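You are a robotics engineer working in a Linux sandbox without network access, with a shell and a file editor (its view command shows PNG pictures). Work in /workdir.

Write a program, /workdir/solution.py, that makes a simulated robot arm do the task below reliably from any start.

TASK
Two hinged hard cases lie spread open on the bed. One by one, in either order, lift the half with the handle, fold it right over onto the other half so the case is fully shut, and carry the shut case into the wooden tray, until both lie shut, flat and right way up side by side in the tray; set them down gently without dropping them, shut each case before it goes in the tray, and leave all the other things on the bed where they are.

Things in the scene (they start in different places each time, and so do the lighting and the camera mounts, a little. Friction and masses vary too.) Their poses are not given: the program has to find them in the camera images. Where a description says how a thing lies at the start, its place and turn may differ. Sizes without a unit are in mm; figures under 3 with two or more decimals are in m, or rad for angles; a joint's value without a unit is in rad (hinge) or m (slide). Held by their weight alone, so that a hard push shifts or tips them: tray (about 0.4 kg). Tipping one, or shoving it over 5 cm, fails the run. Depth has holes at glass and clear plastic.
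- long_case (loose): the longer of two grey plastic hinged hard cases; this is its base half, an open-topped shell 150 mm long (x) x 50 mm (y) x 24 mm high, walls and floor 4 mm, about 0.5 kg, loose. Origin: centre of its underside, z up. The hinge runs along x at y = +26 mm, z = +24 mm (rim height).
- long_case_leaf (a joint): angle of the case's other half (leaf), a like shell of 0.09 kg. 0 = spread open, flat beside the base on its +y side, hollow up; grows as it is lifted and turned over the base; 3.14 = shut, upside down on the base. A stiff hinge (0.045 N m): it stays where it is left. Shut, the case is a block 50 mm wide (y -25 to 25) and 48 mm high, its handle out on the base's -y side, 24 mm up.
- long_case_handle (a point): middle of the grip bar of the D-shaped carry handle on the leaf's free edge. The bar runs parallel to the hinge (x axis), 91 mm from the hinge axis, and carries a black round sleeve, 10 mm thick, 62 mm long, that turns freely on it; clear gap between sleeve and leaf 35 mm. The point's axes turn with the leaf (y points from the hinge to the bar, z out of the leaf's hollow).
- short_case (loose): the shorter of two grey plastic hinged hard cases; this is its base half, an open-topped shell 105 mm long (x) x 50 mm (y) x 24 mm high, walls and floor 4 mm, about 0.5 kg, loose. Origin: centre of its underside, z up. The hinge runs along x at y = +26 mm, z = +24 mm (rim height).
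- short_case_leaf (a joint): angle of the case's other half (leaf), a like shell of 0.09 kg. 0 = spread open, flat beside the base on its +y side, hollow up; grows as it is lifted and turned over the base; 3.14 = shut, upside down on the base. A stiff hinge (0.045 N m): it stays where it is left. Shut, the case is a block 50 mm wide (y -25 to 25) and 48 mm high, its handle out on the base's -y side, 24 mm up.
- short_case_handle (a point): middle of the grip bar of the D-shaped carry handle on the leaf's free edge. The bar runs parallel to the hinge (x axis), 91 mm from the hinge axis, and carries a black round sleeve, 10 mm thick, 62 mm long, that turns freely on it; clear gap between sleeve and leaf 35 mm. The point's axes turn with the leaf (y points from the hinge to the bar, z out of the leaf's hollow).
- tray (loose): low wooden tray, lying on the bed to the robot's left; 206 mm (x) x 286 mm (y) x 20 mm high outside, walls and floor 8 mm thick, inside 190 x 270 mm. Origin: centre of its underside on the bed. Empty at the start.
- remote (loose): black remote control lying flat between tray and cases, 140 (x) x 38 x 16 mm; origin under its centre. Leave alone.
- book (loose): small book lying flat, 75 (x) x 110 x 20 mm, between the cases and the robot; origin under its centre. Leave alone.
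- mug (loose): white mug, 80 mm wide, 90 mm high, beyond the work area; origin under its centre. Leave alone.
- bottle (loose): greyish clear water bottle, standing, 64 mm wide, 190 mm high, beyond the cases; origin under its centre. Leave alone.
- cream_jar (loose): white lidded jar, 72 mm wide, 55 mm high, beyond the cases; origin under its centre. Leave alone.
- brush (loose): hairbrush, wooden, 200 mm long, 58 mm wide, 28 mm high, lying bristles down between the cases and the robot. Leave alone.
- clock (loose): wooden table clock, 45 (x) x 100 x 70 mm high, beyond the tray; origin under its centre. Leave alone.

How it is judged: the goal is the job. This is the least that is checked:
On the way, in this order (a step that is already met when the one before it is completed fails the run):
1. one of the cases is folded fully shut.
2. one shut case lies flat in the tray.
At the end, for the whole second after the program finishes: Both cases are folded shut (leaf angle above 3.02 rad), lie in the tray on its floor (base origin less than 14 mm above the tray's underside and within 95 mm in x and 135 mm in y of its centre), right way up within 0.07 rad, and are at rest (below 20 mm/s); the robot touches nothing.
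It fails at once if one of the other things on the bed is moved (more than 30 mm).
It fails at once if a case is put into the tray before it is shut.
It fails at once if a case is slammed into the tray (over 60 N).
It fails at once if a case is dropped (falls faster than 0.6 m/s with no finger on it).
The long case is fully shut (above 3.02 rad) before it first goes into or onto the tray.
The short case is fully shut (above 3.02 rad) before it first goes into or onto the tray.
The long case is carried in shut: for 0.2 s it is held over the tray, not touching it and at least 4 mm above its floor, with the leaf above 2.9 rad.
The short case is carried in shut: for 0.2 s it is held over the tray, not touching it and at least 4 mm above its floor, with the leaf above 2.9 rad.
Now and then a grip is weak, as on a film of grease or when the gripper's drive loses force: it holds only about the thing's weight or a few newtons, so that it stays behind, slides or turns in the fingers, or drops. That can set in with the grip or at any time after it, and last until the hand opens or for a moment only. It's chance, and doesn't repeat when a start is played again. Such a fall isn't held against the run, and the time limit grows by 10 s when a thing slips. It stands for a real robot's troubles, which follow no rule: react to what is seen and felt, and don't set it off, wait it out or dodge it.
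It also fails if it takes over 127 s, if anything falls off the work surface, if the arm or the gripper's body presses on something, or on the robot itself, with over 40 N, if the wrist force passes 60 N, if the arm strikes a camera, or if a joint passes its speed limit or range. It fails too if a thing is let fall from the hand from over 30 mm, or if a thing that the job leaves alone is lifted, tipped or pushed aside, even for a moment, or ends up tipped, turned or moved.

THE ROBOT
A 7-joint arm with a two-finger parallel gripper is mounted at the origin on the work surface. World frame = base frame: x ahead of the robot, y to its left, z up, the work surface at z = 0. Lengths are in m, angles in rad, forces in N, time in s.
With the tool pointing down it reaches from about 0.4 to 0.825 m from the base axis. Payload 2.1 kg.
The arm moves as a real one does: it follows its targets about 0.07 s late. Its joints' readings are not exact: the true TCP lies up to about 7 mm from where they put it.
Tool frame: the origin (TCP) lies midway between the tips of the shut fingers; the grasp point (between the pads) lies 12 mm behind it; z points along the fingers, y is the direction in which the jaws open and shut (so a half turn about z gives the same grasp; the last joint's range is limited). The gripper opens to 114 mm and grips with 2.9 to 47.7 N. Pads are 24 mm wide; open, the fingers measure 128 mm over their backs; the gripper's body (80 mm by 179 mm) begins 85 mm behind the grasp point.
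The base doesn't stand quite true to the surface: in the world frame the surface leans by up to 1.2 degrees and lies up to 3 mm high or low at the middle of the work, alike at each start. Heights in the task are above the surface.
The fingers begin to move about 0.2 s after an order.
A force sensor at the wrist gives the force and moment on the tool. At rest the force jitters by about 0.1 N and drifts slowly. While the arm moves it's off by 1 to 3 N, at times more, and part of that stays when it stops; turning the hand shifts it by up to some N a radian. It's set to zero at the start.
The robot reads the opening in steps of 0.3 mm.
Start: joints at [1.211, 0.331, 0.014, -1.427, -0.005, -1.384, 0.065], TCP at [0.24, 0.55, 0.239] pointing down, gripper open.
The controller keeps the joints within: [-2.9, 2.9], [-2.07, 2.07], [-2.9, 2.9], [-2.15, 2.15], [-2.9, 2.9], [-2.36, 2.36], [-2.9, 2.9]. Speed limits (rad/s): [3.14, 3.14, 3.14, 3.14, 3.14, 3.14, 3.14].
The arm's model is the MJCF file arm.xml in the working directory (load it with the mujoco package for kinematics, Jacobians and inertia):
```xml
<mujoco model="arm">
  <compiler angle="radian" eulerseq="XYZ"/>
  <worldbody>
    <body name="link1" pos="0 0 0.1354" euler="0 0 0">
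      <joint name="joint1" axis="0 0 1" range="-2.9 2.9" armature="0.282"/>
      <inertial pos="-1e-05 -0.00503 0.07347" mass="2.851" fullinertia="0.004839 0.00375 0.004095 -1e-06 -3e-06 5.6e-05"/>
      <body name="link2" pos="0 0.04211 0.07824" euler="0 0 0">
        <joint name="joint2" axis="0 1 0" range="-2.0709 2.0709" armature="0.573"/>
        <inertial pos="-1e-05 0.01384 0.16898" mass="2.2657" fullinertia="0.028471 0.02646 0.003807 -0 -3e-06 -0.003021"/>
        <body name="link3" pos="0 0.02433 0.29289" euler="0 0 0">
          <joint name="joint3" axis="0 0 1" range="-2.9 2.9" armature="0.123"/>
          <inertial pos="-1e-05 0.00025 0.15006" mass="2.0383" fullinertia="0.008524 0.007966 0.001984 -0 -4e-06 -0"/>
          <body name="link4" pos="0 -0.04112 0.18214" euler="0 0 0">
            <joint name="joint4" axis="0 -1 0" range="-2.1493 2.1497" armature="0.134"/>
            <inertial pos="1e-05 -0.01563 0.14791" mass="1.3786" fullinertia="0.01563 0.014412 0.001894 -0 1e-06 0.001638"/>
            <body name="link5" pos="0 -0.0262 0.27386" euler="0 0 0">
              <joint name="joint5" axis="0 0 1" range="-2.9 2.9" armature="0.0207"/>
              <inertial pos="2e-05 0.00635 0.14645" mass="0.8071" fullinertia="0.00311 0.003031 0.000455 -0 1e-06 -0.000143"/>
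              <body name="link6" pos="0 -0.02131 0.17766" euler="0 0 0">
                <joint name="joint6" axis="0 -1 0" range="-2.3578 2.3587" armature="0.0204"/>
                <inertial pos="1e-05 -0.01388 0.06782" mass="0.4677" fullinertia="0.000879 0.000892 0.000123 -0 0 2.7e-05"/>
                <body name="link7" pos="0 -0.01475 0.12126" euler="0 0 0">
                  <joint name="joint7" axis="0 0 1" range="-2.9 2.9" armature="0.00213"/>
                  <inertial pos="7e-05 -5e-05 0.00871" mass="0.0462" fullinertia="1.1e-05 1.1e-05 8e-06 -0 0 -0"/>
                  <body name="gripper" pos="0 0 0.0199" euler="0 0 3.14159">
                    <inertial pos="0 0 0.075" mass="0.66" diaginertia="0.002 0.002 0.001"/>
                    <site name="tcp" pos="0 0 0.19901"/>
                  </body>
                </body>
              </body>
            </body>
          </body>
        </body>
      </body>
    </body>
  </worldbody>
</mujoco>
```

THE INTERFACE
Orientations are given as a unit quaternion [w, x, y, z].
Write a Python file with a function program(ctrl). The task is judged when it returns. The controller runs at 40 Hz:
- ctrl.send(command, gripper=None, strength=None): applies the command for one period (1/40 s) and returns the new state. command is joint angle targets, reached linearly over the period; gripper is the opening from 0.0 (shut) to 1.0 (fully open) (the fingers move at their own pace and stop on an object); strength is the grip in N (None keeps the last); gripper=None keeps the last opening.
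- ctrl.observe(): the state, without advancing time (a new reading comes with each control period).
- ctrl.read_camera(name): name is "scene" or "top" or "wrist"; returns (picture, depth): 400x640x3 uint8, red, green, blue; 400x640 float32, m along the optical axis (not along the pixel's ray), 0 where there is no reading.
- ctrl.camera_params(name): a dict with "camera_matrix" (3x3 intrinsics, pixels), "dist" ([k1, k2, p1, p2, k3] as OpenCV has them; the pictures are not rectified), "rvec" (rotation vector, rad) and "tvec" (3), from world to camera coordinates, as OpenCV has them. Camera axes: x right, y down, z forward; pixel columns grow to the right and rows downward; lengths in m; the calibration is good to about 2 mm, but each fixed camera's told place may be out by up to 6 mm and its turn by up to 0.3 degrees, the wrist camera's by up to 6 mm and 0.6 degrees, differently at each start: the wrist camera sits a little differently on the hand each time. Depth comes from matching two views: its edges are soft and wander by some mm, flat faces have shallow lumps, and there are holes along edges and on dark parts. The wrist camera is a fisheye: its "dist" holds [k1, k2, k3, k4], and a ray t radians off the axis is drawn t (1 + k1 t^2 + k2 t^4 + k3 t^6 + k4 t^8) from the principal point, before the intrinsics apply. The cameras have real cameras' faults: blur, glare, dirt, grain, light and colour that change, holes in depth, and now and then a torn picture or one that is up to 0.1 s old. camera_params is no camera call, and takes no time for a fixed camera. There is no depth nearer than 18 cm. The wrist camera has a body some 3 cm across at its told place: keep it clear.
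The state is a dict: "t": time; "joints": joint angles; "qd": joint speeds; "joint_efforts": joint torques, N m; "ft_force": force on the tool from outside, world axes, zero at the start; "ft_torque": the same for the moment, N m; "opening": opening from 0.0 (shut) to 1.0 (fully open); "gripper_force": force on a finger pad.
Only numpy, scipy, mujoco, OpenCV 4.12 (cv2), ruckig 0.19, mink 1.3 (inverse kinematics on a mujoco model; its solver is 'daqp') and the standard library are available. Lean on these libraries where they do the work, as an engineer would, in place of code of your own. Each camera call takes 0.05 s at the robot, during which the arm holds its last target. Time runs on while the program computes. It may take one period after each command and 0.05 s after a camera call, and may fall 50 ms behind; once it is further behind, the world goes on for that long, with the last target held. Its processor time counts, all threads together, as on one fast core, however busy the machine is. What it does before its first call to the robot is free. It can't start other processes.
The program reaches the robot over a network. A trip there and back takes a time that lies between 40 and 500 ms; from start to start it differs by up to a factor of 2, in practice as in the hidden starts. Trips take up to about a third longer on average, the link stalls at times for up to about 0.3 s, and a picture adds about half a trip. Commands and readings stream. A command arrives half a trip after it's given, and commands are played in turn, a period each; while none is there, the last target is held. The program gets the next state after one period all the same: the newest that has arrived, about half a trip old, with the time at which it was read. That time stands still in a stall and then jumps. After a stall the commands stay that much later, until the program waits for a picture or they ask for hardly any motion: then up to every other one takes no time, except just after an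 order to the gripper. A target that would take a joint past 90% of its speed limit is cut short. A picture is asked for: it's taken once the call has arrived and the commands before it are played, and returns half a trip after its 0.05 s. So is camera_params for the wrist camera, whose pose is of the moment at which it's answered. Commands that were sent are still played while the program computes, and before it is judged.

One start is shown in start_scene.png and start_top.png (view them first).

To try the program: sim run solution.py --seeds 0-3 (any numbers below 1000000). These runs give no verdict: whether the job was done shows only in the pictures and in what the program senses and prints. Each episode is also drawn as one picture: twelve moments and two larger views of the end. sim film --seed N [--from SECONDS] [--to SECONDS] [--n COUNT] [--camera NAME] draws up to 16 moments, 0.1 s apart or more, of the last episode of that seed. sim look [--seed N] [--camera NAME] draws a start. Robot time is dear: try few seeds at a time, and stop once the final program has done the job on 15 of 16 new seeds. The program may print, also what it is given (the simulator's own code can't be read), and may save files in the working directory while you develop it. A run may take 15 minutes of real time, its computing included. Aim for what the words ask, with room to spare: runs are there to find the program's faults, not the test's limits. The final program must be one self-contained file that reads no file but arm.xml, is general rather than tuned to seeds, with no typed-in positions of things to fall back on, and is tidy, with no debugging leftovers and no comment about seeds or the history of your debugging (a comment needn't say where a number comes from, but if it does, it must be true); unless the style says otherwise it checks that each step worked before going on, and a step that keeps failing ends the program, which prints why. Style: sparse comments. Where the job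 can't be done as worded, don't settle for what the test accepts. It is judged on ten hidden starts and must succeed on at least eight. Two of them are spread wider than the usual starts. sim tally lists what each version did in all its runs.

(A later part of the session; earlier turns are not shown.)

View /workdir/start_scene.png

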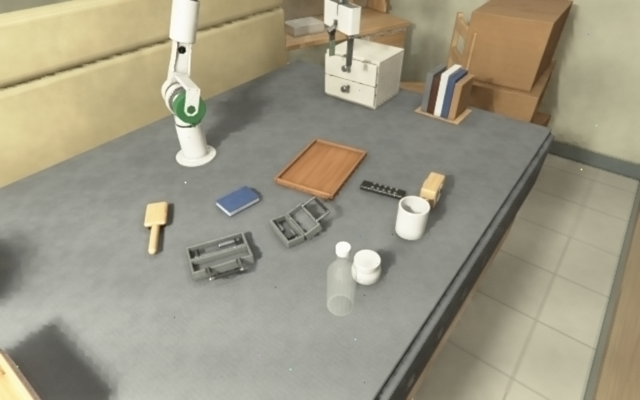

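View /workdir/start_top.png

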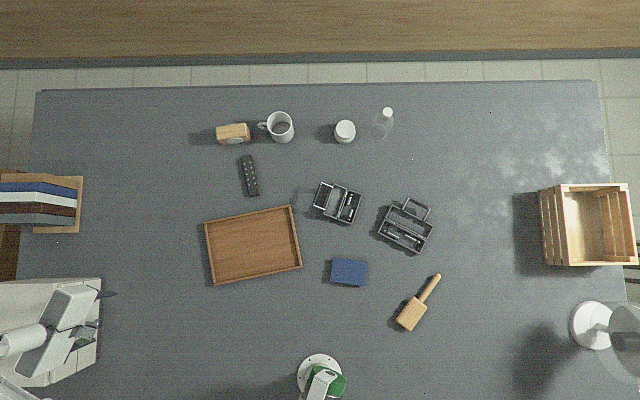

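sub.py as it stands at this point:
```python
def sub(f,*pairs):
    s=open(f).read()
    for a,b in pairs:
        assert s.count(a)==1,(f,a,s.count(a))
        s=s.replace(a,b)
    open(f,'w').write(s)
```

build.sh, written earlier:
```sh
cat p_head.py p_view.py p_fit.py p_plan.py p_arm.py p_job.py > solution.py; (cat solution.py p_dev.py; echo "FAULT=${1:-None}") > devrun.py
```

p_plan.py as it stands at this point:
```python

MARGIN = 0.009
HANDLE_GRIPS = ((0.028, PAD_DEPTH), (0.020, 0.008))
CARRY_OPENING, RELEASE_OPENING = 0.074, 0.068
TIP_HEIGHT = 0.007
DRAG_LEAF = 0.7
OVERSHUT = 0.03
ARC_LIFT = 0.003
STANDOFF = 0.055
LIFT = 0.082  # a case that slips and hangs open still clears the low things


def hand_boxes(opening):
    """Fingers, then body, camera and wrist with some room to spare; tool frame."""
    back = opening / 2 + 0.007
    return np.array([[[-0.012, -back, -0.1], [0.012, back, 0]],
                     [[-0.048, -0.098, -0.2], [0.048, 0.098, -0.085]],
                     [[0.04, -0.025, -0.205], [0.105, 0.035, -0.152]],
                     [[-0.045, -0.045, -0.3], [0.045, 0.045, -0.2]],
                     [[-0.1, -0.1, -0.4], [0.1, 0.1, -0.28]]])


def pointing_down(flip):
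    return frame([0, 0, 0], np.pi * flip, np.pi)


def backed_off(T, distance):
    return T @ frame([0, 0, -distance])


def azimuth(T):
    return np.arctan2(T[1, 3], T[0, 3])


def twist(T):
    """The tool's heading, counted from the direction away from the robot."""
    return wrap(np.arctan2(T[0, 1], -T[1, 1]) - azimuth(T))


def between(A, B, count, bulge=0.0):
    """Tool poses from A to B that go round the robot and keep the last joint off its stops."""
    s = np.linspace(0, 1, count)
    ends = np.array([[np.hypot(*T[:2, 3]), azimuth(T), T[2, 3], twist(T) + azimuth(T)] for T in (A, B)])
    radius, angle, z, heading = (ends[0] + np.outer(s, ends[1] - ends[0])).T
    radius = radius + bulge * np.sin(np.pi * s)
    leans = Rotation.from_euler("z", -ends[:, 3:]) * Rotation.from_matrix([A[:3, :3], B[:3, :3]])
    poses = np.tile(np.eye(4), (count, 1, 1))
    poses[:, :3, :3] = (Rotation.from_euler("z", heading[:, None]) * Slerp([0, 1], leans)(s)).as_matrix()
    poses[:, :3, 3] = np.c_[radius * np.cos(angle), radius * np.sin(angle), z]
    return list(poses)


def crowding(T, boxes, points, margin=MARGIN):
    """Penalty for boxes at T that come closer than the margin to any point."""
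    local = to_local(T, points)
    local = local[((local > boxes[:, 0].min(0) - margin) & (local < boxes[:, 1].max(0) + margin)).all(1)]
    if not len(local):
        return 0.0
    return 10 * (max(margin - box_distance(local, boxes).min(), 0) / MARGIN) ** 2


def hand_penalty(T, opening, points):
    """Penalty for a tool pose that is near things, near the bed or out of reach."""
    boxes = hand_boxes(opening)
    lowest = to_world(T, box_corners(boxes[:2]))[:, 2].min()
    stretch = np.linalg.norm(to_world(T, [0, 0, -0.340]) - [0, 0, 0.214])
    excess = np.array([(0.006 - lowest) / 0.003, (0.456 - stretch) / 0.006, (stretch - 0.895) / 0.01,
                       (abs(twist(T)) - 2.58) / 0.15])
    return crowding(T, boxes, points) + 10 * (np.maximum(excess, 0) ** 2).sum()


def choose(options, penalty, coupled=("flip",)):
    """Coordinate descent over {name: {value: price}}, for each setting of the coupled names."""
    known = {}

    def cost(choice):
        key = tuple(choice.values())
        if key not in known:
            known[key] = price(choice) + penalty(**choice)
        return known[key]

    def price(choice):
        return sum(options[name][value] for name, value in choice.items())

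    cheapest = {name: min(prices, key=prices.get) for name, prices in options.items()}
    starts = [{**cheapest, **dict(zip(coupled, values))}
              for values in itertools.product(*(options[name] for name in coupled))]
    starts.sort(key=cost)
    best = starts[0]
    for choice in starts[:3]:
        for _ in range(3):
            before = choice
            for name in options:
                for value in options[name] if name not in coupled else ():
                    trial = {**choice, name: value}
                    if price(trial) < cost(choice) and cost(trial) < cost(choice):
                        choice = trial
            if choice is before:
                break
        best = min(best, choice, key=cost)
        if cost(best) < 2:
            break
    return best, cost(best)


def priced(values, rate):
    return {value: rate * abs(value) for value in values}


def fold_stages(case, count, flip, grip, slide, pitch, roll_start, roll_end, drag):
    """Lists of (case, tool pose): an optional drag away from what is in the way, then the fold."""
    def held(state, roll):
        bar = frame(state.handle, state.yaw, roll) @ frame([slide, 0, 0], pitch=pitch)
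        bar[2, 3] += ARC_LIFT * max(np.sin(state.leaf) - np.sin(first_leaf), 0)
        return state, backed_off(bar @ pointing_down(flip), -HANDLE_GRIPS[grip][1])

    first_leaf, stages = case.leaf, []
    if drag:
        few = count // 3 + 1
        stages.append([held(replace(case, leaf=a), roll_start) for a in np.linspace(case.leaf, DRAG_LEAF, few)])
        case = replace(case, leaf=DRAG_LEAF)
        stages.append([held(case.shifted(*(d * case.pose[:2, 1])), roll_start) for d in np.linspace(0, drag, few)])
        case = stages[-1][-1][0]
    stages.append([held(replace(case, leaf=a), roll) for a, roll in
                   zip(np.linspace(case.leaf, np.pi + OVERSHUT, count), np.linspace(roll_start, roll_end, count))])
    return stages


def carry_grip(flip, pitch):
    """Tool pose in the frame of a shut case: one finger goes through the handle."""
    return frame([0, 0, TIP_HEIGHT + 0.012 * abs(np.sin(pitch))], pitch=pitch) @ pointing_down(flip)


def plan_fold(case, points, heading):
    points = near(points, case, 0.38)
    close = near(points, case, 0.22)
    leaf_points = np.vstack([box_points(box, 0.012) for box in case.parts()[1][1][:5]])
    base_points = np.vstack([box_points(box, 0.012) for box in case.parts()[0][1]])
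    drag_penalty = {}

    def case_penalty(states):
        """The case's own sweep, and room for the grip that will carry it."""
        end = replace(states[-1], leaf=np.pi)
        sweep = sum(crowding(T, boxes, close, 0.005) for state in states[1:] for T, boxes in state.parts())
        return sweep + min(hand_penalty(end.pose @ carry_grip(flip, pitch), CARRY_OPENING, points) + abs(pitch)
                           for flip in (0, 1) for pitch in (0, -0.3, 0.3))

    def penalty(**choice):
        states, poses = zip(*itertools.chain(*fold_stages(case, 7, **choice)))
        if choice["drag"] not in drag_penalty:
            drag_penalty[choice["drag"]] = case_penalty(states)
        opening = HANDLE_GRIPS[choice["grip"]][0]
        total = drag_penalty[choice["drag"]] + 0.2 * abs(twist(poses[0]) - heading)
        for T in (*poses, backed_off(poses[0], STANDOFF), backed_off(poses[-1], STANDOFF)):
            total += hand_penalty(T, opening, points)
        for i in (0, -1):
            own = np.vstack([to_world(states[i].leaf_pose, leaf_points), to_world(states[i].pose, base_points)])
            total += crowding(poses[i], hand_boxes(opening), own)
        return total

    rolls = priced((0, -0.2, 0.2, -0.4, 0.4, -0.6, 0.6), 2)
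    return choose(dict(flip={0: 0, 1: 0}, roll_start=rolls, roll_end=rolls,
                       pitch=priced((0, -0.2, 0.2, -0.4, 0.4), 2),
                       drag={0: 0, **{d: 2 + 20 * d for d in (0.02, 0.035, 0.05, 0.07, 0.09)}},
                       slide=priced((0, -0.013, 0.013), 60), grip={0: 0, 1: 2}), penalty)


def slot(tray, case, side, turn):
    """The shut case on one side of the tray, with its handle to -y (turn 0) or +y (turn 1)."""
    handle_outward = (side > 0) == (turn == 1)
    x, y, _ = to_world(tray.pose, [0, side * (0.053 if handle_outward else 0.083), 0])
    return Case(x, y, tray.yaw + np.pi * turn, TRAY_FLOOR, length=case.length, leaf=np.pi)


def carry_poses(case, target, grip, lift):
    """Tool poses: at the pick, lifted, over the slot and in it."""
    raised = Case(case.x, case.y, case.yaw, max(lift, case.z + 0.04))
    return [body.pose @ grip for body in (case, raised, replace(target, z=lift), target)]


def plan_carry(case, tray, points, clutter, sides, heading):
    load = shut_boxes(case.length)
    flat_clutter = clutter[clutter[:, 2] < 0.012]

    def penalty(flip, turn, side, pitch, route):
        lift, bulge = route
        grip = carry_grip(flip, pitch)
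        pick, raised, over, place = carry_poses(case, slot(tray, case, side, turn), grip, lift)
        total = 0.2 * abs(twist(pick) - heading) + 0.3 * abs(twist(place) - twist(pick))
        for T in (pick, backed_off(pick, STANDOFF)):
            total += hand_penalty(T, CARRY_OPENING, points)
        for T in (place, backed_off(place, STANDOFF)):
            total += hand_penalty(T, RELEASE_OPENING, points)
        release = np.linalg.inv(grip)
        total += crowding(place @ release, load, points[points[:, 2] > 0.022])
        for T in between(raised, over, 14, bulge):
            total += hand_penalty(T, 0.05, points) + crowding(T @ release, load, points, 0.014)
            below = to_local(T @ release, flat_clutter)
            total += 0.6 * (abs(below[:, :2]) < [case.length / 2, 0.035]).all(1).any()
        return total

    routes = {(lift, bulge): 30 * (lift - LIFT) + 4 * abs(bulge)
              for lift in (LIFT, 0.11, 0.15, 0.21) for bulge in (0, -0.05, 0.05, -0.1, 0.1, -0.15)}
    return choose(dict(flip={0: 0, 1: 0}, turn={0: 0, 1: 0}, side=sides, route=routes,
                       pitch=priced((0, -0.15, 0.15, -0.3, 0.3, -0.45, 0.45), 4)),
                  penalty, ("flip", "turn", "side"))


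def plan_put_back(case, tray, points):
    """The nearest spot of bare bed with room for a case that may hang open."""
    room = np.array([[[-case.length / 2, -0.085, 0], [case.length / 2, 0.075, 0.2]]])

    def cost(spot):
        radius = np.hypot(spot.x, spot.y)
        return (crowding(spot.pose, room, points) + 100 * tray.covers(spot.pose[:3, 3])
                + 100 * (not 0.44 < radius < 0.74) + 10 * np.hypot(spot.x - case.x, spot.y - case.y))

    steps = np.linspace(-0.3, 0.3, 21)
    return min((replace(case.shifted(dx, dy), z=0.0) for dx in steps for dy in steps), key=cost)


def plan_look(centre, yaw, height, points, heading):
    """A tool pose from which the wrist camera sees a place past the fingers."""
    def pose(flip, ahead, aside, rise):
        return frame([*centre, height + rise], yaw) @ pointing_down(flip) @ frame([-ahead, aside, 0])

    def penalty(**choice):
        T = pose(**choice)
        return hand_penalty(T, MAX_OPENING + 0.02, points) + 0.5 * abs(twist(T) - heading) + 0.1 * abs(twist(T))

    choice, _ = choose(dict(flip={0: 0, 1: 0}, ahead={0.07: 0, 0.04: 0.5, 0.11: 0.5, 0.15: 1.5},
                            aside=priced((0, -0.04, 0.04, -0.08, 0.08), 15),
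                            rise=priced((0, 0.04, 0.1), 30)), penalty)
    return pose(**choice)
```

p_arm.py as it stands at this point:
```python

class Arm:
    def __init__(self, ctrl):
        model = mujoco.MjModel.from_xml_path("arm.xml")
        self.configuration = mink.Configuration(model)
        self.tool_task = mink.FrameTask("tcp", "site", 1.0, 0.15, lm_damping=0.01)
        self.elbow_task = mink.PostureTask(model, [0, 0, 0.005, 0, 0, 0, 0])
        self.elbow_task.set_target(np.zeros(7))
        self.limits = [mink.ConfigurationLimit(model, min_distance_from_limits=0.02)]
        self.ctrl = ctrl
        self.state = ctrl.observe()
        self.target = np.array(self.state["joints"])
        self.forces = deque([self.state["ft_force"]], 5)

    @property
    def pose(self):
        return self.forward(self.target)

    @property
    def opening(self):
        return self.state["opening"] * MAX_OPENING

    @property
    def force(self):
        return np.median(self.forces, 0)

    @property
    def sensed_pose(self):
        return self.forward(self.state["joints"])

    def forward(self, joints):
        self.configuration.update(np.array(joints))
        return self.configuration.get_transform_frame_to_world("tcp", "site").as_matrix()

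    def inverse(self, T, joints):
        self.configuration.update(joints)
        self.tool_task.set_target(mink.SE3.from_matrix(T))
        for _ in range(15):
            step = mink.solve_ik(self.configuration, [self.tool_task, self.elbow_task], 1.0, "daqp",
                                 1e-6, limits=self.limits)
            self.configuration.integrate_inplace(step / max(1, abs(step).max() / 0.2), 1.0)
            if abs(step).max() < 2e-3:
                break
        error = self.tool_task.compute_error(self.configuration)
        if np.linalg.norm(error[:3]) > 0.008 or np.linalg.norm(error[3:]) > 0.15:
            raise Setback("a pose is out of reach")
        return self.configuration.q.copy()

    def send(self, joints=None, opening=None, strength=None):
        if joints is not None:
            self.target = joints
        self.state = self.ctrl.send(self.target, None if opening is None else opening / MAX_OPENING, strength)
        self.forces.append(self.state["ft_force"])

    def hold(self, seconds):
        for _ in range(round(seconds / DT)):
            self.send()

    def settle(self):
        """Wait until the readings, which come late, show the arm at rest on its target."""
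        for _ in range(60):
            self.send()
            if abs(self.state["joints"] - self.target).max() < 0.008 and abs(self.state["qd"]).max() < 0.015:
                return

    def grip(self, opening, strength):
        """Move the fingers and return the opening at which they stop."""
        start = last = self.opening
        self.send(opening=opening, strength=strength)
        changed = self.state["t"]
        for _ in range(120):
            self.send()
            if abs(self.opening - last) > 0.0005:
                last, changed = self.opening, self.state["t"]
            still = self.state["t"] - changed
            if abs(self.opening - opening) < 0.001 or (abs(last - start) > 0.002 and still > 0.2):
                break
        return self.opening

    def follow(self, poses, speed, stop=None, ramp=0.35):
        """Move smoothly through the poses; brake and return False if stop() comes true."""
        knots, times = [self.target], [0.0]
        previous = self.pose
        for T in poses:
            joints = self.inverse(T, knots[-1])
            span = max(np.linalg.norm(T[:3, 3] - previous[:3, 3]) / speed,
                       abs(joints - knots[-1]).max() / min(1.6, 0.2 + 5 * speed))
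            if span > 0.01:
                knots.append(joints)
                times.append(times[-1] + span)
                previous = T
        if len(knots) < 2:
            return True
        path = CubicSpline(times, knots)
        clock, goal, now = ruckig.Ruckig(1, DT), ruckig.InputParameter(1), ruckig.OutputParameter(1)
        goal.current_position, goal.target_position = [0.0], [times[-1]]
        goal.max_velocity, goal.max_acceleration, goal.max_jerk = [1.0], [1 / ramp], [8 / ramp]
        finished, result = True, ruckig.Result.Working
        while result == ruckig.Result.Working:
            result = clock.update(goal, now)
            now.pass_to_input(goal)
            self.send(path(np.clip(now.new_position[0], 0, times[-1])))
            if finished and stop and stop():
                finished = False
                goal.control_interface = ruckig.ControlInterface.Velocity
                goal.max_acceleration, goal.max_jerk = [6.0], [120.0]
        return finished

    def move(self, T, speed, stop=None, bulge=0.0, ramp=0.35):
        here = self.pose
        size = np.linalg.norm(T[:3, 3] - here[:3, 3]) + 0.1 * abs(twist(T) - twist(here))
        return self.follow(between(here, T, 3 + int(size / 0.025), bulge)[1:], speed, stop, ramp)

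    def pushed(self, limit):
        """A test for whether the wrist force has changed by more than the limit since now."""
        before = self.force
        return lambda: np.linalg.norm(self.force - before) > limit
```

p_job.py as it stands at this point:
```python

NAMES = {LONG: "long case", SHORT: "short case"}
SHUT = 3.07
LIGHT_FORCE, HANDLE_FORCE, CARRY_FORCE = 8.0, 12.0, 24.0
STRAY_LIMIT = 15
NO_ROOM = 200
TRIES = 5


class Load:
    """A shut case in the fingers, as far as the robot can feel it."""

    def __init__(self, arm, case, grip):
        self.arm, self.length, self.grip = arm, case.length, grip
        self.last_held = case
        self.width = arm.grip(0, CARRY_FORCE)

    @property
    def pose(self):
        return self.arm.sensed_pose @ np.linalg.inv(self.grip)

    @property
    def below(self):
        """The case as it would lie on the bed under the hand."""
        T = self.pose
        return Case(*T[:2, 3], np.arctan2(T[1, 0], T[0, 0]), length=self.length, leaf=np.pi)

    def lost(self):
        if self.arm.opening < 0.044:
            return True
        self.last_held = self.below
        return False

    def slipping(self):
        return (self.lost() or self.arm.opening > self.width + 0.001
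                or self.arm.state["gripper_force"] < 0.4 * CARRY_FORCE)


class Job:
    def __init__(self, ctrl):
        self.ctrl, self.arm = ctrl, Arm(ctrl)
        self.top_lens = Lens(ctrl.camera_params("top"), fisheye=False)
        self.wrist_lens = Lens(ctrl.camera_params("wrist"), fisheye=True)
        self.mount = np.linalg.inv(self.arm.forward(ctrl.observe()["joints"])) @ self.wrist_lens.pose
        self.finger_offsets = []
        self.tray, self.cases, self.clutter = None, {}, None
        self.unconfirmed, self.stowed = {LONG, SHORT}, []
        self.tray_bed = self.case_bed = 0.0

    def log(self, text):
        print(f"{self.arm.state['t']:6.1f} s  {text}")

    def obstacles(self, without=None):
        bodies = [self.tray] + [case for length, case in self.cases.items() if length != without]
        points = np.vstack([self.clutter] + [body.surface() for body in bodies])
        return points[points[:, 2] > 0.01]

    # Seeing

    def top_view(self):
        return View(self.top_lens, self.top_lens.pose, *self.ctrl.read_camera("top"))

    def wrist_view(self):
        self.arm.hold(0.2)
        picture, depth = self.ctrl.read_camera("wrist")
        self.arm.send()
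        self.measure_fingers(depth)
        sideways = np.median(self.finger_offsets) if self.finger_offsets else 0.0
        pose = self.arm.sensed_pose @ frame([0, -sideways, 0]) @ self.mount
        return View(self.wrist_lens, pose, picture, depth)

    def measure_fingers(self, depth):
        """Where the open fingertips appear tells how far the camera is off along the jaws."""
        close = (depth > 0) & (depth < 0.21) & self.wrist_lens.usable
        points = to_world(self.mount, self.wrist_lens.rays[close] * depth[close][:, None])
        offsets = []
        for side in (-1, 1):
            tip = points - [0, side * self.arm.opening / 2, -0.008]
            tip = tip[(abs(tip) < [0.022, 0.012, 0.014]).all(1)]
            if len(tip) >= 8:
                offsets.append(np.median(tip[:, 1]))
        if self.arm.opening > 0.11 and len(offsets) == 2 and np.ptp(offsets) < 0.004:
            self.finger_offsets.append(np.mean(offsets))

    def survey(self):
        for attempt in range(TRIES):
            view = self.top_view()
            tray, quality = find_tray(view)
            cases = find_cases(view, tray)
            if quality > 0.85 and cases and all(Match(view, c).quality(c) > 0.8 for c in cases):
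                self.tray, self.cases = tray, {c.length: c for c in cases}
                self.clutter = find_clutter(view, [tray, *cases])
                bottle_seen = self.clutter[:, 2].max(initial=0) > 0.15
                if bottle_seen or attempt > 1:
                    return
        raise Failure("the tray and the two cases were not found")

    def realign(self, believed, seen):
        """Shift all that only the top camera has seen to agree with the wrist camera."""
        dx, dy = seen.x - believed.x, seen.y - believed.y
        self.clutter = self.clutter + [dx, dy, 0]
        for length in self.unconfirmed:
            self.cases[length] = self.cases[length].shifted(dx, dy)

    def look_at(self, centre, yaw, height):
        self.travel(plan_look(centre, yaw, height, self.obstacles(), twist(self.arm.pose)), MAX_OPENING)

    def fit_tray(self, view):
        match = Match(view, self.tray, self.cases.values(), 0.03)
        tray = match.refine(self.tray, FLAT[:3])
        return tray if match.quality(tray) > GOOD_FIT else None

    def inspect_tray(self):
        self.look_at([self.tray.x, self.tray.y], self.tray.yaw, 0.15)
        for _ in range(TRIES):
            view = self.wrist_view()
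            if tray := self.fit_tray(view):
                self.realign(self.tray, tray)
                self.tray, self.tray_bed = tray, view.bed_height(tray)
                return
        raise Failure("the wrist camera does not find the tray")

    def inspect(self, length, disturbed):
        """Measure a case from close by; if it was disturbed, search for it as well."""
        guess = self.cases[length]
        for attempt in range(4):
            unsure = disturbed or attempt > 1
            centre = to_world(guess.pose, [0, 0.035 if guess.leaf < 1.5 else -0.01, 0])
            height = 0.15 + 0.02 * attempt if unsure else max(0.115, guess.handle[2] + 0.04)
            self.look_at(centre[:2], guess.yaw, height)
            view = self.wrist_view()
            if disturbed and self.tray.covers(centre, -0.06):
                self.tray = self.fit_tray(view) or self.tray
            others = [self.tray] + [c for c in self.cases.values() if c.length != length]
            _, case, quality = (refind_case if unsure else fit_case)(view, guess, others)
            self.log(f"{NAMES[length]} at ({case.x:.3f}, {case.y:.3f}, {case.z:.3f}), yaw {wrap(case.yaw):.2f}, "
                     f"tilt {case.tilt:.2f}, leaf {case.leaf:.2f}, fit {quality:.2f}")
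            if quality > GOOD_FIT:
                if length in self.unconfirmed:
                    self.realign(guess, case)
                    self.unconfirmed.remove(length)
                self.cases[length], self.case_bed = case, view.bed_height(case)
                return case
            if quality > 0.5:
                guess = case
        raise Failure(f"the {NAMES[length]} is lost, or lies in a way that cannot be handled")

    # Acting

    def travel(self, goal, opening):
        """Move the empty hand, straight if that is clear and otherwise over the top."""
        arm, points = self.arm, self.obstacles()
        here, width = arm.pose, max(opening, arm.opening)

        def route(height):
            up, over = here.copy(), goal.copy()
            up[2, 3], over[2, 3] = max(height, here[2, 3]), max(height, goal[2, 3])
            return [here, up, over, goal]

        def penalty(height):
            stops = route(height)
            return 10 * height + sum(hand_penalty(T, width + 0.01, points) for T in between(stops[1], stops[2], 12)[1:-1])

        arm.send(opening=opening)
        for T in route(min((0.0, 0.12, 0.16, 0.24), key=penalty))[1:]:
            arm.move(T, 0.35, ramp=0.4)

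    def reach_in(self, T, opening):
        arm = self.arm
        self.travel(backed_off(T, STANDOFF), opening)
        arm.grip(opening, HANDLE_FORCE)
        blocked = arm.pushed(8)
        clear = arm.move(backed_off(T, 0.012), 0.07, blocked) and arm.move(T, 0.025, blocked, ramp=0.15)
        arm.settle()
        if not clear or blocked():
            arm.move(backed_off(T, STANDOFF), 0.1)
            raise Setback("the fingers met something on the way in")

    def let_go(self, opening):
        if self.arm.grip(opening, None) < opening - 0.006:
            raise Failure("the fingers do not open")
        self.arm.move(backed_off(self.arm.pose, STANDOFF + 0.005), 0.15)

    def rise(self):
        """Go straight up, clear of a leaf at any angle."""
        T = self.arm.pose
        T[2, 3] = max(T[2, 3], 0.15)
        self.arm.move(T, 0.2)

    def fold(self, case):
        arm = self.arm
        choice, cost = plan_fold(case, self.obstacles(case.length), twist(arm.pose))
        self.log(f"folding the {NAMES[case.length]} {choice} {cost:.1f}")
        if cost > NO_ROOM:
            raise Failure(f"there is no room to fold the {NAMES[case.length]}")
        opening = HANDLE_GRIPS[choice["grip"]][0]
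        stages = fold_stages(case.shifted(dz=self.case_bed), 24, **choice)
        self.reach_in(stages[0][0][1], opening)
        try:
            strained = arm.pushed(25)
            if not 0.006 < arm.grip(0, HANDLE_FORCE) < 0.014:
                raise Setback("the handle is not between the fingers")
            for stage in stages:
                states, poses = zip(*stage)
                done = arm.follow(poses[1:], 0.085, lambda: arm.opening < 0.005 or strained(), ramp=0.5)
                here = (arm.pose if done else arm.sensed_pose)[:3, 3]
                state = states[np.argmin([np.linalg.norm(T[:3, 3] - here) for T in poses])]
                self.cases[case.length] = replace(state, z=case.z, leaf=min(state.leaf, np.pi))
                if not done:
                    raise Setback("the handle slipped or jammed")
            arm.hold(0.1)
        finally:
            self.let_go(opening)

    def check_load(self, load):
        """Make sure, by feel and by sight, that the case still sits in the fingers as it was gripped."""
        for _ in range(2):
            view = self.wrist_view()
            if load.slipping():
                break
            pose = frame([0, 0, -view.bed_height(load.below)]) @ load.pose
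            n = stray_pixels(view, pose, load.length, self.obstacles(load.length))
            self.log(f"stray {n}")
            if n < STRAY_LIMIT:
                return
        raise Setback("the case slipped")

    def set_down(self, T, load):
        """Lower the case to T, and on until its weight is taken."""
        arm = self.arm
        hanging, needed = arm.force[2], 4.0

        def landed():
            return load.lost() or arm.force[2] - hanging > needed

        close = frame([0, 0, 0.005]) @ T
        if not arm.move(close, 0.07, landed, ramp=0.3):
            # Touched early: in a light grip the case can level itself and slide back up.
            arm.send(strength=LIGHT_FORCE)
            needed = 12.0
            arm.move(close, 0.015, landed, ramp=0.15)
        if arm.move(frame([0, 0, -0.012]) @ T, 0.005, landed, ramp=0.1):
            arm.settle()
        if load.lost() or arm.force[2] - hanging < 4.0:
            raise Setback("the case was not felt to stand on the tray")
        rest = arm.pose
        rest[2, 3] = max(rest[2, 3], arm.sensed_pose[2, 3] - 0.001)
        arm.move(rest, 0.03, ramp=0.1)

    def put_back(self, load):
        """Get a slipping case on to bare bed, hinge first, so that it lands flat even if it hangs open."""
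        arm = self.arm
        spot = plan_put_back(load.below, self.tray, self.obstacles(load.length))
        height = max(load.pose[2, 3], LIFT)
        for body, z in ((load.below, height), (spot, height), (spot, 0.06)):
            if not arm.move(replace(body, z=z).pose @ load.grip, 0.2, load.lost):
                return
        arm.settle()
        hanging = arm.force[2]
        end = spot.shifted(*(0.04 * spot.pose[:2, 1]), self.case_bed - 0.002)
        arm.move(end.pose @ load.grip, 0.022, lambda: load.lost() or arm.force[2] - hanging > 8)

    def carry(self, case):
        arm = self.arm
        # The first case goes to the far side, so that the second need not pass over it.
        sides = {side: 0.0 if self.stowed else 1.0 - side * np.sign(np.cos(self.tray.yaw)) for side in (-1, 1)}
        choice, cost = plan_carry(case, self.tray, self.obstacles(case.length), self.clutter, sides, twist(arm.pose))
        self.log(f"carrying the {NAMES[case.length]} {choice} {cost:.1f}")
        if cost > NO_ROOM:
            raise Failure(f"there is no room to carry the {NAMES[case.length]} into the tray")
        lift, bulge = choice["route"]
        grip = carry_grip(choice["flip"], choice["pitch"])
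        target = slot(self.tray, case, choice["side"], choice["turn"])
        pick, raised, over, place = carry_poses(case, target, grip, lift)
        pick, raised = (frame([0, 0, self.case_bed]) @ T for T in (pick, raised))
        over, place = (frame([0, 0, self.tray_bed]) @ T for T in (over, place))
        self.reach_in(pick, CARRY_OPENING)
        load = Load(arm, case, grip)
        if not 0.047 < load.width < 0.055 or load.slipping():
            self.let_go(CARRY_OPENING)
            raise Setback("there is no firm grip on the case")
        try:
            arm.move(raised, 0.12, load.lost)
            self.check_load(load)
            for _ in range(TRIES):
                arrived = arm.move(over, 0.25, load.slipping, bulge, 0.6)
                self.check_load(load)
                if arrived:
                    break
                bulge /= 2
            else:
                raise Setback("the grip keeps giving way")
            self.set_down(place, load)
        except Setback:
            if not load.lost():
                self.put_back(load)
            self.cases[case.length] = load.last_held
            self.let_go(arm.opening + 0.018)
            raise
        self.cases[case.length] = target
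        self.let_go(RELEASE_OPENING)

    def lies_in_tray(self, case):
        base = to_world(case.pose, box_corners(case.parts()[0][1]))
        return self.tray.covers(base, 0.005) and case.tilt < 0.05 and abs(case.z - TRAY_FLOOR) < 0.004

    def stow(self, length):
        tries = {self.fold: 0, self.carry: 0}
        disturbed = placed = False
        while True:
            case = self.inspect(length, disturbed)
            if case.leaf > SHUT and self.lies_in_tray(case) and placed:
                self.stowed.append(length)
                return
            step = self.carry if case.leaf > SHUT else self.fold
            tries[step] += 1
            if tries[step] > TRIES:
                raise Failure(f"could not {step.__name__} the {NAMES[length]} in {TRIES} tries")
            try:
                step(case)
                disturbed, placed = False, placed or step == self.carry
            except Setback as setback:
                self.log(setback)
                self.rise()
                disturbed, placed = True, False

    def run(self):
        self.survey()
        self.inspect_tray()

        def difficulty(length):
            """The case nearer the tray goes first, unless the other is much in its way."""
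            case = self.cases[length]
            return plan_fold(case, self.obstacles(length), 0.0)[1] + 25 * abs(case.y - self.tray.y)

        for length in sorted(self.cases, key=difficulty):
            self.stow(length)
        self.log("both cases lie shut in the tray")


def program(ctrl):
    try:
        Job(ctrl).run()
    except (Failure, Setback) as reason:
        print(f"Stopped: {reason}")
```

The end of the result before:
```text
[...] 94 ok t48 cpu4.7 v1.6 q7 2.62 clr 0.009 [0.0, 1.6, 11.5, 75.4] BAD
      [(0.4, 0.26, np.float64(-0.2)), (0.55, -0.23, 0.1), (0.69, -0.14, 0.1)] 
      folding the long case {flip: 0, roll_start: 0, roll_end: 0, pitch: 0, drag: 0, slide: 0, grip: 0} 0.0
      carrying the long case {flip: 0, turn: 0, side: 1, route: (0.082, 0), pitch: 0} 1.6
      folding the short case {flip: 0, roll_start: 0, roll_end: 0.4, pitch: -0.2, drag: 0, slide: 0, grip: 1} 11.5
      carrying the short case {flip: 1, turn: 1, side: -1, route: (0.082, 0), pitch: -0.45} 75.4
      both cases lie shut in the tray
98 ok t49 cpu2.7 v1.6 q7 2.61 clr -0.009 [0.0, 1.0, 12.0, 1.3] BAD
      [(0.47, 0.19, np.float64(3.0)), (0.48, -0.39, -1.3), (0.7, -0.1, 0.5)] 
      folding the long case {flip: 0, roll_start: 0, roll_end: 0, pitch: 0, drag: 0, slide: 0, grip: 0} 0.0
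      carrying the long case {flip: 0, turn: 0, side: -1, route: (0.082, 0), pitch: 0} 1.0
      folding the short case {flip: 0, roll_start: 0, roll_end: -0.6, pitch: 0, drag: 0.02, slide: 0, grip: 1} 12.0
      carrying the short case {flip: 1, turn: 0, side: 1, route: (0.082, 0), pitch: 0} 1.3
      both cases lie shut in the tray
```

```bash
cd /workdir; python - <<'E'
from sub import sub
sub('p_plan.py',('''    starts.sort(key=cost)
    best = starts[0]
    for choice in starts[:3]:
''','''    best = min((s for s in starts if price(s) < 2), key=cost)
    starts = sorted((s for s in starts if price(s) < cost(best)), key=cost)
    for rank, choice in enumerate(starts):
        if price(choice) >= cost(best):
            continue
'''),('''        if cost(best) < 2:
''','''        if cost(best) < (2 if rank < 2 else 8):
'''),('''grip={0: 0, 1: 2}), penalty)''','''grip={0: 0, 1: 2}), penalty, ("flip", "drag"))'''),
('(abs(twist(T)) - 2.58) / 0.15','(abs(twist(T)) + 0.5 * np.hypot(*T[:2, 2]) - 2.62) / 0.15'),
('-0.1, 0.1, -0.15)}','-0.1, 0.1, -0.15, -0.21)}'))
sub('p_arm.py',('min_distance_from_limits=0.02)]\n','min_distance_from_limits=0.025)]\n        self.range = model.jnt_range + [0.02, -0.02]\n'),('self.target = joints\n','self.target = np.clip(joints, *self.range.T)\n'))
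sub('p_job.py',('''        here, width = arm.pose, max(opening, arm.opening)
''','''        width = max(opening, arm.opening) + 0.01
        if crowding(arm.pose, hand_boxes(width)[:1], points):
            self.rise(0.12)
        here = arm.pose
'''),('''            stops = route(height)
            return 10 * height + sum(hand_penalty(T, width + 0.01, points) for T in between(stops[1], stops[2], 12)[1:-1])
''','''            across = between(*route(height)[1:3], 16)[1:-1]
            return 10 * height + sum(hand_penalty(T, width, points) for T in across)
'''),('''    def rise(self):
        """Go straight up, clear of a leaf at any angle."""
''','''    def rise(self, height):
'''),('max(T[2, 3], 0.15)','max(T[2, 3], height)'),('self.rise()','self.rise(0.15)'))
E
sh build.sh; export OMP_NUM_THREADS=1 OPENBLAS_NUM_THREADS=1; for k in 0 1 2 3; do python stress.py $((k*40)) $((k*40+40)) > s$k.txt & done; wait; cat s?.txt | grep -c ' ok'; cat s?.txt | grep -E 'BAD|^ ' | grep -v both| cut -c1-170; cat s?.txt | grep -o 'cpu[0-9.]*' | tr -d cpu | sort -n | tail -5
```

```text
160
25 ok t52 cpu4.2 v1.6 q7 2.43 clr -0.006 [3.8, 1.5, 0.7, 2.9] BAD
      [(0.66, 0.4, np.float64(-0.3)), (0.61, -0.11, 0.0), (0.59, -0.38, -1.3)] 
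      folding the long case {flip: 0, roll_start: 0, roll_end: 0, pitch: 0, drag: 0.09, slide: 0, grip: 0} 3.8
      carrying the long case {flip: 0, turn: 1, side: 1, route: (0.082, 0.05), pitch: 0} 1.5
      folding the short case {flip: 0, roll_start: 0, roll_end: 0, pitch: 0, drag: 0, slide: 0, grip: 0} 0.7
      carrying the short case {flip: 0, turn: 0, side: -1, route: (0.11, -0.21), pitch: 0} 2.9
73 ok t49 cpu2.9 v1.6 q7 1.80 clr -0.012 [2.4, 3.0, 0.4, 3.7] BAD
      [(0.48, 0.41, np.float64(2.9)), (0.7, -0.41, -2.2), (0.61, 0.07, -2.6)] 
      folding the short case {flip: 1, roll_start: 0, roll_end: 0, pitch: 0, drag: 0.02, slide: 0, grip: 0} 2.4
      carrying the short case {flip: 1, turn: 0, side: -1, route: (0.082, -0.05), pitch: 0} 3.0
      folding the long case {flip: 0, roll_start: 0.2, roll_end: 0, pitch: 0, drag: 0, slide: 0, grip: 0} 0.4
      carrying the long case {flip: 0, turn: 1, side: 1, route: (0.11, -0.21), pitch: 0} 3.7
104 ok t49 cpu11.4 v1.6 q7 2.88 clr 0.006 [19.2, 0.9, 3.0, 2.5] BAD
      [(0.42, 0.28, np.float64(3.3)), (0.63, -0.19, 0.9), (0.46, -0.15, -0.8)] 
      folding the long case {flip: 1, roll_start: 0, roll_end: -0.6, pitch: 0, drag: 0.02, slide: 0, grip: 1} 19.2
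      carrying the long case {flip: 1, turn: 0, side: -1, route: (0.082, 0.1), pitch: 0} 0.9
      folding the short case {flip: 0, roll_start: 0, roll_end: 0, pitch: 0, drag: 0.05, slide: 0, grip: 0} 3.0
      carrying the short case {flip: 0, turn: 1, side: 1, route: (0.082, 0), pitch: 0} 2.5
127 ok t59 cpu9.0 v1.6 q7 2.38 clr 0.010 [0.0, 3.0, 10.9, 7.3] BAD
      [(0.65, 0.41, np.float64(-0.2)), (0.69, -0.32, 2.8), (0.48, -0.35, 0.3)] 
      folding the short case {flip: 1, roll_start: 0, roll_end: 0, pitch: 0, drag: 0, slide: 0, grip: 0} 0.0
      carrying the short case {flip: 1, turn: 0, side: 1, route: (0.082, -0.1), pitch: 0} 3.0
      folding the long case {flip: 1, roll_start: -0.4, roll_end: -0.4, pitch: 0, drag: 0.07, slide: 0, grip: 1} 10.9
      carrying the long case {flip: 1, turn: 1, side: -1, route: (0.21, -0.21), pitch: 0} 7.3
5.9
7.8
9.0
9.6
11.4
```

```bash
cd /workdir; python - <<'E'
from sub import sub
sub('p_job.py',('between(*route(height)[1:3], 16)','between(*route(height)[1:3], 3 + int(extent(here, goal) / 0.02))'),
('''            return 10 * height + sum(hand_penalty(T, width, points) for T in across)
''','''            return 10 * height + sum(hand_penalty(T, width, points) for T in across)
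'''),('''        for T in route(min((0.0, 0.12, 0.16, 0.24), key=penalty))[1:]:''','''        for T in route(0.0 if penalty(0.0) < 1 else min((0.0, 0.12, 0.16, 0.24), key=penalty))[1:]:'''))
sub('p_plan.py',('def between(','''def extent(A, B):
    return np.linalg.norm(B[:3, 3] - A[:3, 3]) + 0.1 * abs(twist(B) - twist(A))


def between('''),('between(raised, over, 14, bulge)','between(raised, over, 16, bulge)'))
sub('p_arm.py',('''        size = np.linalg.norm(T[:3, 3] - here[:3, 3]) + 0.1 * abs(twist(T) - twist(here))
''',''),('int(size / 0.025)','int(extent(here, T) / 0.025)'))
E
sh build.sh; export OMP_NUM_THREADS=1;python stress.py 25 26|head -1;python stress.py 73 74 | head -1; cat p_job.py
```

```text
25 ok t52 cpu3.0 v0.8 q7 0.99 clr 0.010 [3.8, 2.1, 0.0, 3.5] 
73 ok t49 cpu3.1 v1.6 q7 2.25 clr -0.011 [2.4, 3.1, 0.4, 4.7] BAD

NAMES = {LONG: "long case", SHORT: "short case"}
SHUT = 3.07
LIGHT_FORCE, HANDLE_FORCE, CARRY_FORCE = 8.0, 12.0, 24.0
STRAY_LIMIT = 15
NO_ROOM = 200
TRIES = 5


class Load:
    """A shut case in the fingers, as far as the robot can feel it."""

    def __init__(self, arm, case, grip):
        self.arm, self.length, self.grip = arm, case.length, grip
        self.last_held = case
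        self.width = arm.grip(0, CARRY_FORCE)

    @property
    def pose(self):
        return self.arm.sensed_pose @ np.linalg.inv(self.grip)

    @property
    def below(self):
        """The case as it would lie on the bed under the hand."""
        T = self.pose
        return Case(*T[:2, 3], np.arctan2(T[1, 0], T[0, 0]), length=self.length, leaf=np.pi)

    def lost(self):
        if self.arm.opening < 0.044:
            return True
        self.last_held = self.below
        return False

    def slipping(self):
        return (self.lost() or self.arm.opening > self.width + 0.001
                or self.arm.state["gripper_force"] < 0.4 * CARRY_FORCE)


class Job:
    def __init__(self, ctrl):
        self.ctrl, self.arm = ctrl, Arm(ctrl)
        self.top_lens = Lens(ctrl.camera_params("top"), fisheye=False)
        self.wrist_lens = Lens(ctrl.camera_params("wrist"), fisheye=True)
        self.mount = np.linalg.inv(self.arm.forward(ctrl.observe()["joints"])) @ self.wrist_lens.pose
        self.finger_offsets = []
        self.tray, self.cases, self.clutter = None, {}, None
        self.unconfirmed, self.stowed = {LONG, SHORT}, []
        self.tray_bed = self.case_bed = 0.0

    def log(self, text):
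        print(f"{self.arm.state['t']:6.1f} s  {text}")

    def obstacles(self, without=None):
        bodies = [self.tray] + [case for length, case in self.cases.items() if length != without]
        points = np.vstack([self.clutter] + [body.surface() for body in bodies])
        return points[points[:, 2] > 0.01]

    # Seeing

    def top_view(self):
        return View(self.top_lens, self.top_lens.pose, *self.ctrl.read_camera("top"))

    def wrist_view(self):
        self.arm.hold(0.2)
        picture, depth = self.ctrl.read_camera("wrist")
        self.arm.send()
        self.measure_fingers(depth)
        sideways = np.median(self.finger_offsets) if self.finger_offsets else 0.0
        pose = self.arm.sensed_pose @ frame([0, -sideways, 0]) @ self.mount
        return View(self.wrist_lens, pose, picture, depth)

    def measure_fingers(self, depth):
        """Where the open fingertips appear tells how far the camera is off along the jaws."""
        close = (depth > 0) & (depth < 0.21) & self.wrist_lens.usable
        points = to_world(self.mount, self.wrist_lens.rays[close] * depth[close][:, None])
        offsets = []
        for side in (-1, 1):
            tip = points - [0, side * self.arm.opening / 2, -0.008]
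            tip = tip[(abs(tip) < [0.022, 0.012, 0.014]).all(1)]
            if len(tip) >= 8:
                offsets.append(np.median(tip[:, 1]))
        if self.arm.opening > 0.11 and len(offsets) == 2 and np.ptp(offsets) < 0.004:
            self.finger_offsets.append(np.mean(offsets))

    def survey(self):
        for attempt in range(TRIES):
            view = self.top_view()
            tray, quality = find_tray(view)
            cases = find_cases(view, tray)
            if quality > 0.85 and cases and all(Match(view, c).quality(c) > 0.8 for c in cases):
                self.tray, self.cases = tray, {c.length: c for c in cases}
                self.clutter = find_clutter(view, [tray, *cases])
                bottle_seen = self.clutter[:, 2].max(initial=0) > 0.15
                if bottle_seen or attempt > 1:
                    return
        raise Failure("the tray and the two cases were not found")

    def realign(self, believed, seen):
        """Shift all that only the top camera has seen to agree with the wrist camera."""
        dx, dy = seen.x - believed.x, seen.y - believed.y
        self.clutter = self.clutter + [dx, dy, 0]
        for length in self.unconfirmed:
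            self.cases[length] = self.cases[length].shifted(dx, dy)

    def look_at(self, centre, yaw, height):
        self.travel(plan_look(centre, yaw, height, self.obstacles(), twist(self.arm.pose)), MAX_OPENING)

    def fit_tray(self, view):
        match = Match(view, self.tray, self.cases.values(), 0.03)
        tray = match.refine(self.tray, FLAT[:3])
        return tray if match.quality(tray) > GOOD_FIT else None

    def inspect_tray(self):
        self.look_at([self.tray.x, self.tray.y], self.tray.yaw, 0.15)
        for _ in range(TRIES):
            view = self.wrist_view()
            if tray := self.fit_tray(view):
                self.realign(self.tray, tray)
                self.tray, self.tray_bed = tray, view.bed_height(tray)
                return
        raise Failure("the wrist camera does not find the tray")

    def inspect(self, length, disturbed):
        """Measure a case from close by; if it was disturbed, search for it as well."""
        guess = self.cases[length]
        for attempt in range(4):
            unsure = disturbed or attempt > 1
            centre = to_world(guess.pose, [0, 0.035 if guess.leaf < 1.5 else -0.01, 0])
            height = 0.15 + 0.02 * attempt if unsure else max(0.115, guess.handle[2] + 0.04)
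            self.look_at(centre[:2], guess.yaw, height)
            view = self.wrist_view()
            if disturbed and self.tray.covers(centre, -0.06):
                self.tray = self.fit_tray(view) or self.tray
            others = [self.tray] + [c for c in self.cases.values() if c.length != length]
            _, case, quality = (refind_case if unsure else fit_case)(view, guess, others)
            self.log(f"{NAMES[length]} at ({case.x:.3f}, {case.y:.3f}, {case.z:.3f}), yaw {wrap(case.yaw):.2f}, "
                     f"tilt {case.tilt:.2f}, leaf {case.leaf:.2f}, fit {quality:.2f}")
            if quality > GOOD_FIT:
                if length in self.unconfirmed:
                    self.realign(guess, case)
                    self.unconfirmed.remove(length)
                self.cases[length], self.case_bed = case, view.bed_height(case)
                return case
            if quality > 0.5:
                guess = case
        raise Failure(f"the {NAMES[length]} is lost, or lies in a way that cannot be handled")

    # Acting

    def travel(self, goal, opening):
        """Move the empty hand, straight if that is clear and otherwise over the top."""
        arm, points = self.arm, self.obstacles()
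        width = max(opening, arm.opening) + 0.01
        if crowding(arm.pose, hand_boxes(width)[:1], points):
            self.rise(0.12)
        here = arm.pose

        def route(height):
            up, over = here.copy(), goal.copy()
            up[2, 3], over[2, 3] = max(height, here[2, 3]), max(height, goal[2, 3])
            return [here, up, over, goal]

        def penalty(height):
            across = between(*route(height)[1:3], 3 + int(extent(here, goal) / 0.02))[1:-1]
            return 10 * height + sum(hand_penalty(T, width, points) for T in across)

        arm.send(opening=opening)
        for T in route(0.0 if penalty(0.0) < 1 else min((0.0, 0.12, 0.16, 0.24), key=penalty))[1:]:
            arm.move(T, 0.35, ramp=0.4)

    def reach_in(self, T, opening):
        arm = self.arm
        self.travel(backed_off(T, STANDOFF), opening)
        arm.grip(opening, HANDLE_FORCE)
        blocked = arm.pushed(8)
        clear = arm.move(backed_off(T, 0.012), 0.07, blocked) and arm.move(T, 0.025, blocked, ramp=0.15)
        arm.settle()
        if not clear or blocked():
            arm.move(backed_off(T, STANDOFF), 0.1)
            raise Setback("the fingers met something on the way in")

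    def let_go(self, opening):
        if self.arm.grip(opening, None) < opening - 0.006:
            raise Failure("the fingers do not open")
        self.arm.move(backed_off(self.arm.pose, STANDOFF + 0.005), 0.15)

    def rise(self, height):
        T = self.arm.pose
        T[2, 3] = max(T[2, 3], height)
        self.arm.move(T, 0.2)

    def fold(self, case):
        arm = self.arm
        choice, cost = plan_fold(case, self.obstacles(case.length), twist(arm.pose))
        self.log(f"folding the {NAMES[case.length]} {choice} {cost:.1f}")
        if cost > NO_ROOM:
            raise Failure(f"there is no room to fold the {NAMES[case.length]}")
        opening = HANDLE_GRIPS[choice["grip"]][0]
        stages = fold_stages(case.shifted(dz=self.case_bed), 24, **choice)
        self.reach_in(stages[0][0][1], opening)
        try:
            strained = arm.pushed(25)
            if not 0.006 < arm.grip(0, HANDLE_FORCE) < 0.014:
                raise Setback("the handle is not between the fingers")
            for stage in stages:
                states, poses = zip(*stage)
                done = arm.follow(poses[1:], 0.085, lambda: arm.opening < 0.005 or strained(), ramp=0.5)
                here = (arm.pose if done else arm.sensed_pose)[:3, 3]
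                state = states[np.argmin([np.linalg.norm(T[:3, 3] - here) for T in poses])]
                self.cases[case.length] = replace(state, z=case.z, leaf=min(state.leaf, np.pi))
                if not done:
                    raise Setback("the handle slipped or jammed")
            arm.hold(0.1)
        finally:
            self.let_go(opening)

    def check_load(self, load):
        """Make sure, by feel and by sight, that the case still sits in the fingers as it was gripped."""
        for _ in range(2):
            view = self.wrist_view()
            if load.slipping():
                break
            pose = frame([0, 0, -view.bed_height(load.below)]) @ load.pose
            n = stray_pixels(view, pose, load.length, self.obstacles(load.length))
            self.log(f"stray {n}")
            if n < STRAY_LIMIT:
                return
        raise Setback("the case slipped")

    def set_down(self, T, load):
        """Lower the case to T, and on until its weight is taken."""
        arm = self.arm
        hanging, needed = arm.force[2], 4.0

        def landed():
            return load.lost() or arm.force[2] - hanging > needed

        close = frame([0, 0, 0.005]) @ T
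        if not arm.move(close, 0.07, landed, ramp=0.3):
            # Touched early: in a light grip the case can level itself and slide back up.
            arm.send(strength=LIGHT_FORCE)
            needed = 12.0
            arm.move(close, 0.015, landed, ramp=0.15)
        if arm.move(frame([0, 0, -0.012]) @ T, 0.005, landed, ramp=0.1):
            arm.settle()
        if load.lost() or arm.force[2] - hanging < 4.0:
            raise Setback("the case was not felt to stand on the tray")
        rest = arm.pose
        rest[2, 3] = max(rest[2, 3], arm.sensed_pose[2, 3] - 0.001)
        arm.move(rest, 0.03, ramp=0.1)

    def put_back(self, load):
        """Get a slipping case on to bare bed, hinge first, so that it lands flat even if it hangs open."""
        arm = self.arm
        spot = plan_put_back(load.below, self.tray, self.obstacles(load.length))
        height = max(load.pose[2, 3], LIFT)
        for body, z in ((load.below, height), (spot, height), (spot, 0.06)):
            if not arm.move(replace(body, z=z).pose @ load.grip, 0.2, load.lost):
                return
        arm.settle()
        hanging = arm.force[2]
        end = spot.shifted(*(0.04 * spot.pose[:2, 1]), self.case_bed - 0.002)
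        arm.move(end.pose @ load.grip, 0.022, lambda: load.lost() or arm.force[2] - hanging > 8)

    def carry(self, case):
        arm = self.arm
        # The first case goes to the far side, so that the second need not pass over it.
        sides = {side: 0.0 if self.stowed else 1.0 - side * np.sign(np.cos(self.tray.yaw)) for side in (-1, 1)}
        choice, cost = plan_carry(case, self.tray, self.obstacles(case.length), self.clutter, sides, twist(arm.pose))
        self.log(f"carrying the {NAMES[case.length]} {choice} {cost:.1f}")
        if cost > NO_ROOM:
            raise Failure(f"there is no room to carry the {NAMES[case.length]} into the tray")
        lift, bulge = choice["route"]
        grip = carry_grip(choice["flip"], choice["pitch"])
        target = slot(self.tray, case, choice["side"], choice["turn"])
        pick, raised, over, place = carry_poses(case, target, grip, lift)
        pick, raised = (frame([0, 0, self.case_bed]) @ T for T in (pick, raised))
        over, place = (frame([0, 0, self.tray_bed]) @ T for T in (over, place))
        self.reach_in(pick, CARRY_OPENING)
        load = Load(arm, case, grip)
        if not 0.047 < load.width < 0.055 or load.slipping():
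            self.let_go(CARRY_OPENING)
            raise Setback("there is no firm grip on the case")
        try:
            arm.move(raised, 0.12, load.lost)
            self.check_load(load)
            for _ in range(TRIES):
                arrived = arm.move(over, 0.25, load.slipping, bulge, 0.6)
                self.check_load(load)
                if arrived:
                    break
                bulge /= 2
            else:
                raise Setback("the grip keeps giving way")
            self.set_down(place, load)
        except Setback:
            if not load.lost():
                self.put_back(load)
            self.cases[case.length] = load.last_held
            self.let_go(arm.opening + 0.018)
            raise
        self.cases[case.length] = target
        self.let_go(RELEASE_OPENING)

    def lies_in_tray(self, case):
        base = to_world(case.pose, box_corners(case.parts()[0][1]))
        return self.tray.covers(base, 0.005) and case.tilt < 0.05 and abs(case.z - TRAY_FLOOR) < 0.004

    def stow(self, length):
        tries = {self.fold: 0, self.carry: 0}
        disturbed = placed = False
        while True:
            case = self.inspect(length, disturbed)
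            if case.leaf > SHUT and self.lies_in_tray(case) and placed:
                self.stowed.append(length)
                return
            step = self.carry if case.leaf > SHUT else self.fold
            tries[step] += 1
            if tries[step] > TRIES:
                raise Failure(f"could not {step.__name__} the {NAMES[length]} in {TRIES} tries")
            try:
                step(case)
                disturbed, placed = False, placed or step == self.carry
            except Setback as setback:
                self.log(setback)
                self.rise(0.15)
                disturbed, placed = True, False

    def run(self):
        self.survey()
        self.inspect_tray()

        def difficulty(length):
            """The case nearer the tray goes first, unless the other is much in its way."""
            case = self.cases[length]
            return plan_fold(case, self.obstacles(length), 0.0)[1] + 25 * abs(case.y - self.tray.y)

        for length in sorted(self.cases, key=difficulty):
            self.stow(length)
        self.log("both cases lie shut in the tray")


def program(ctrl):
    try:
        Job(ctrl).run()
    except (Failure, Setback) as reason:
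        print(f"Stopped: {reason}")
```

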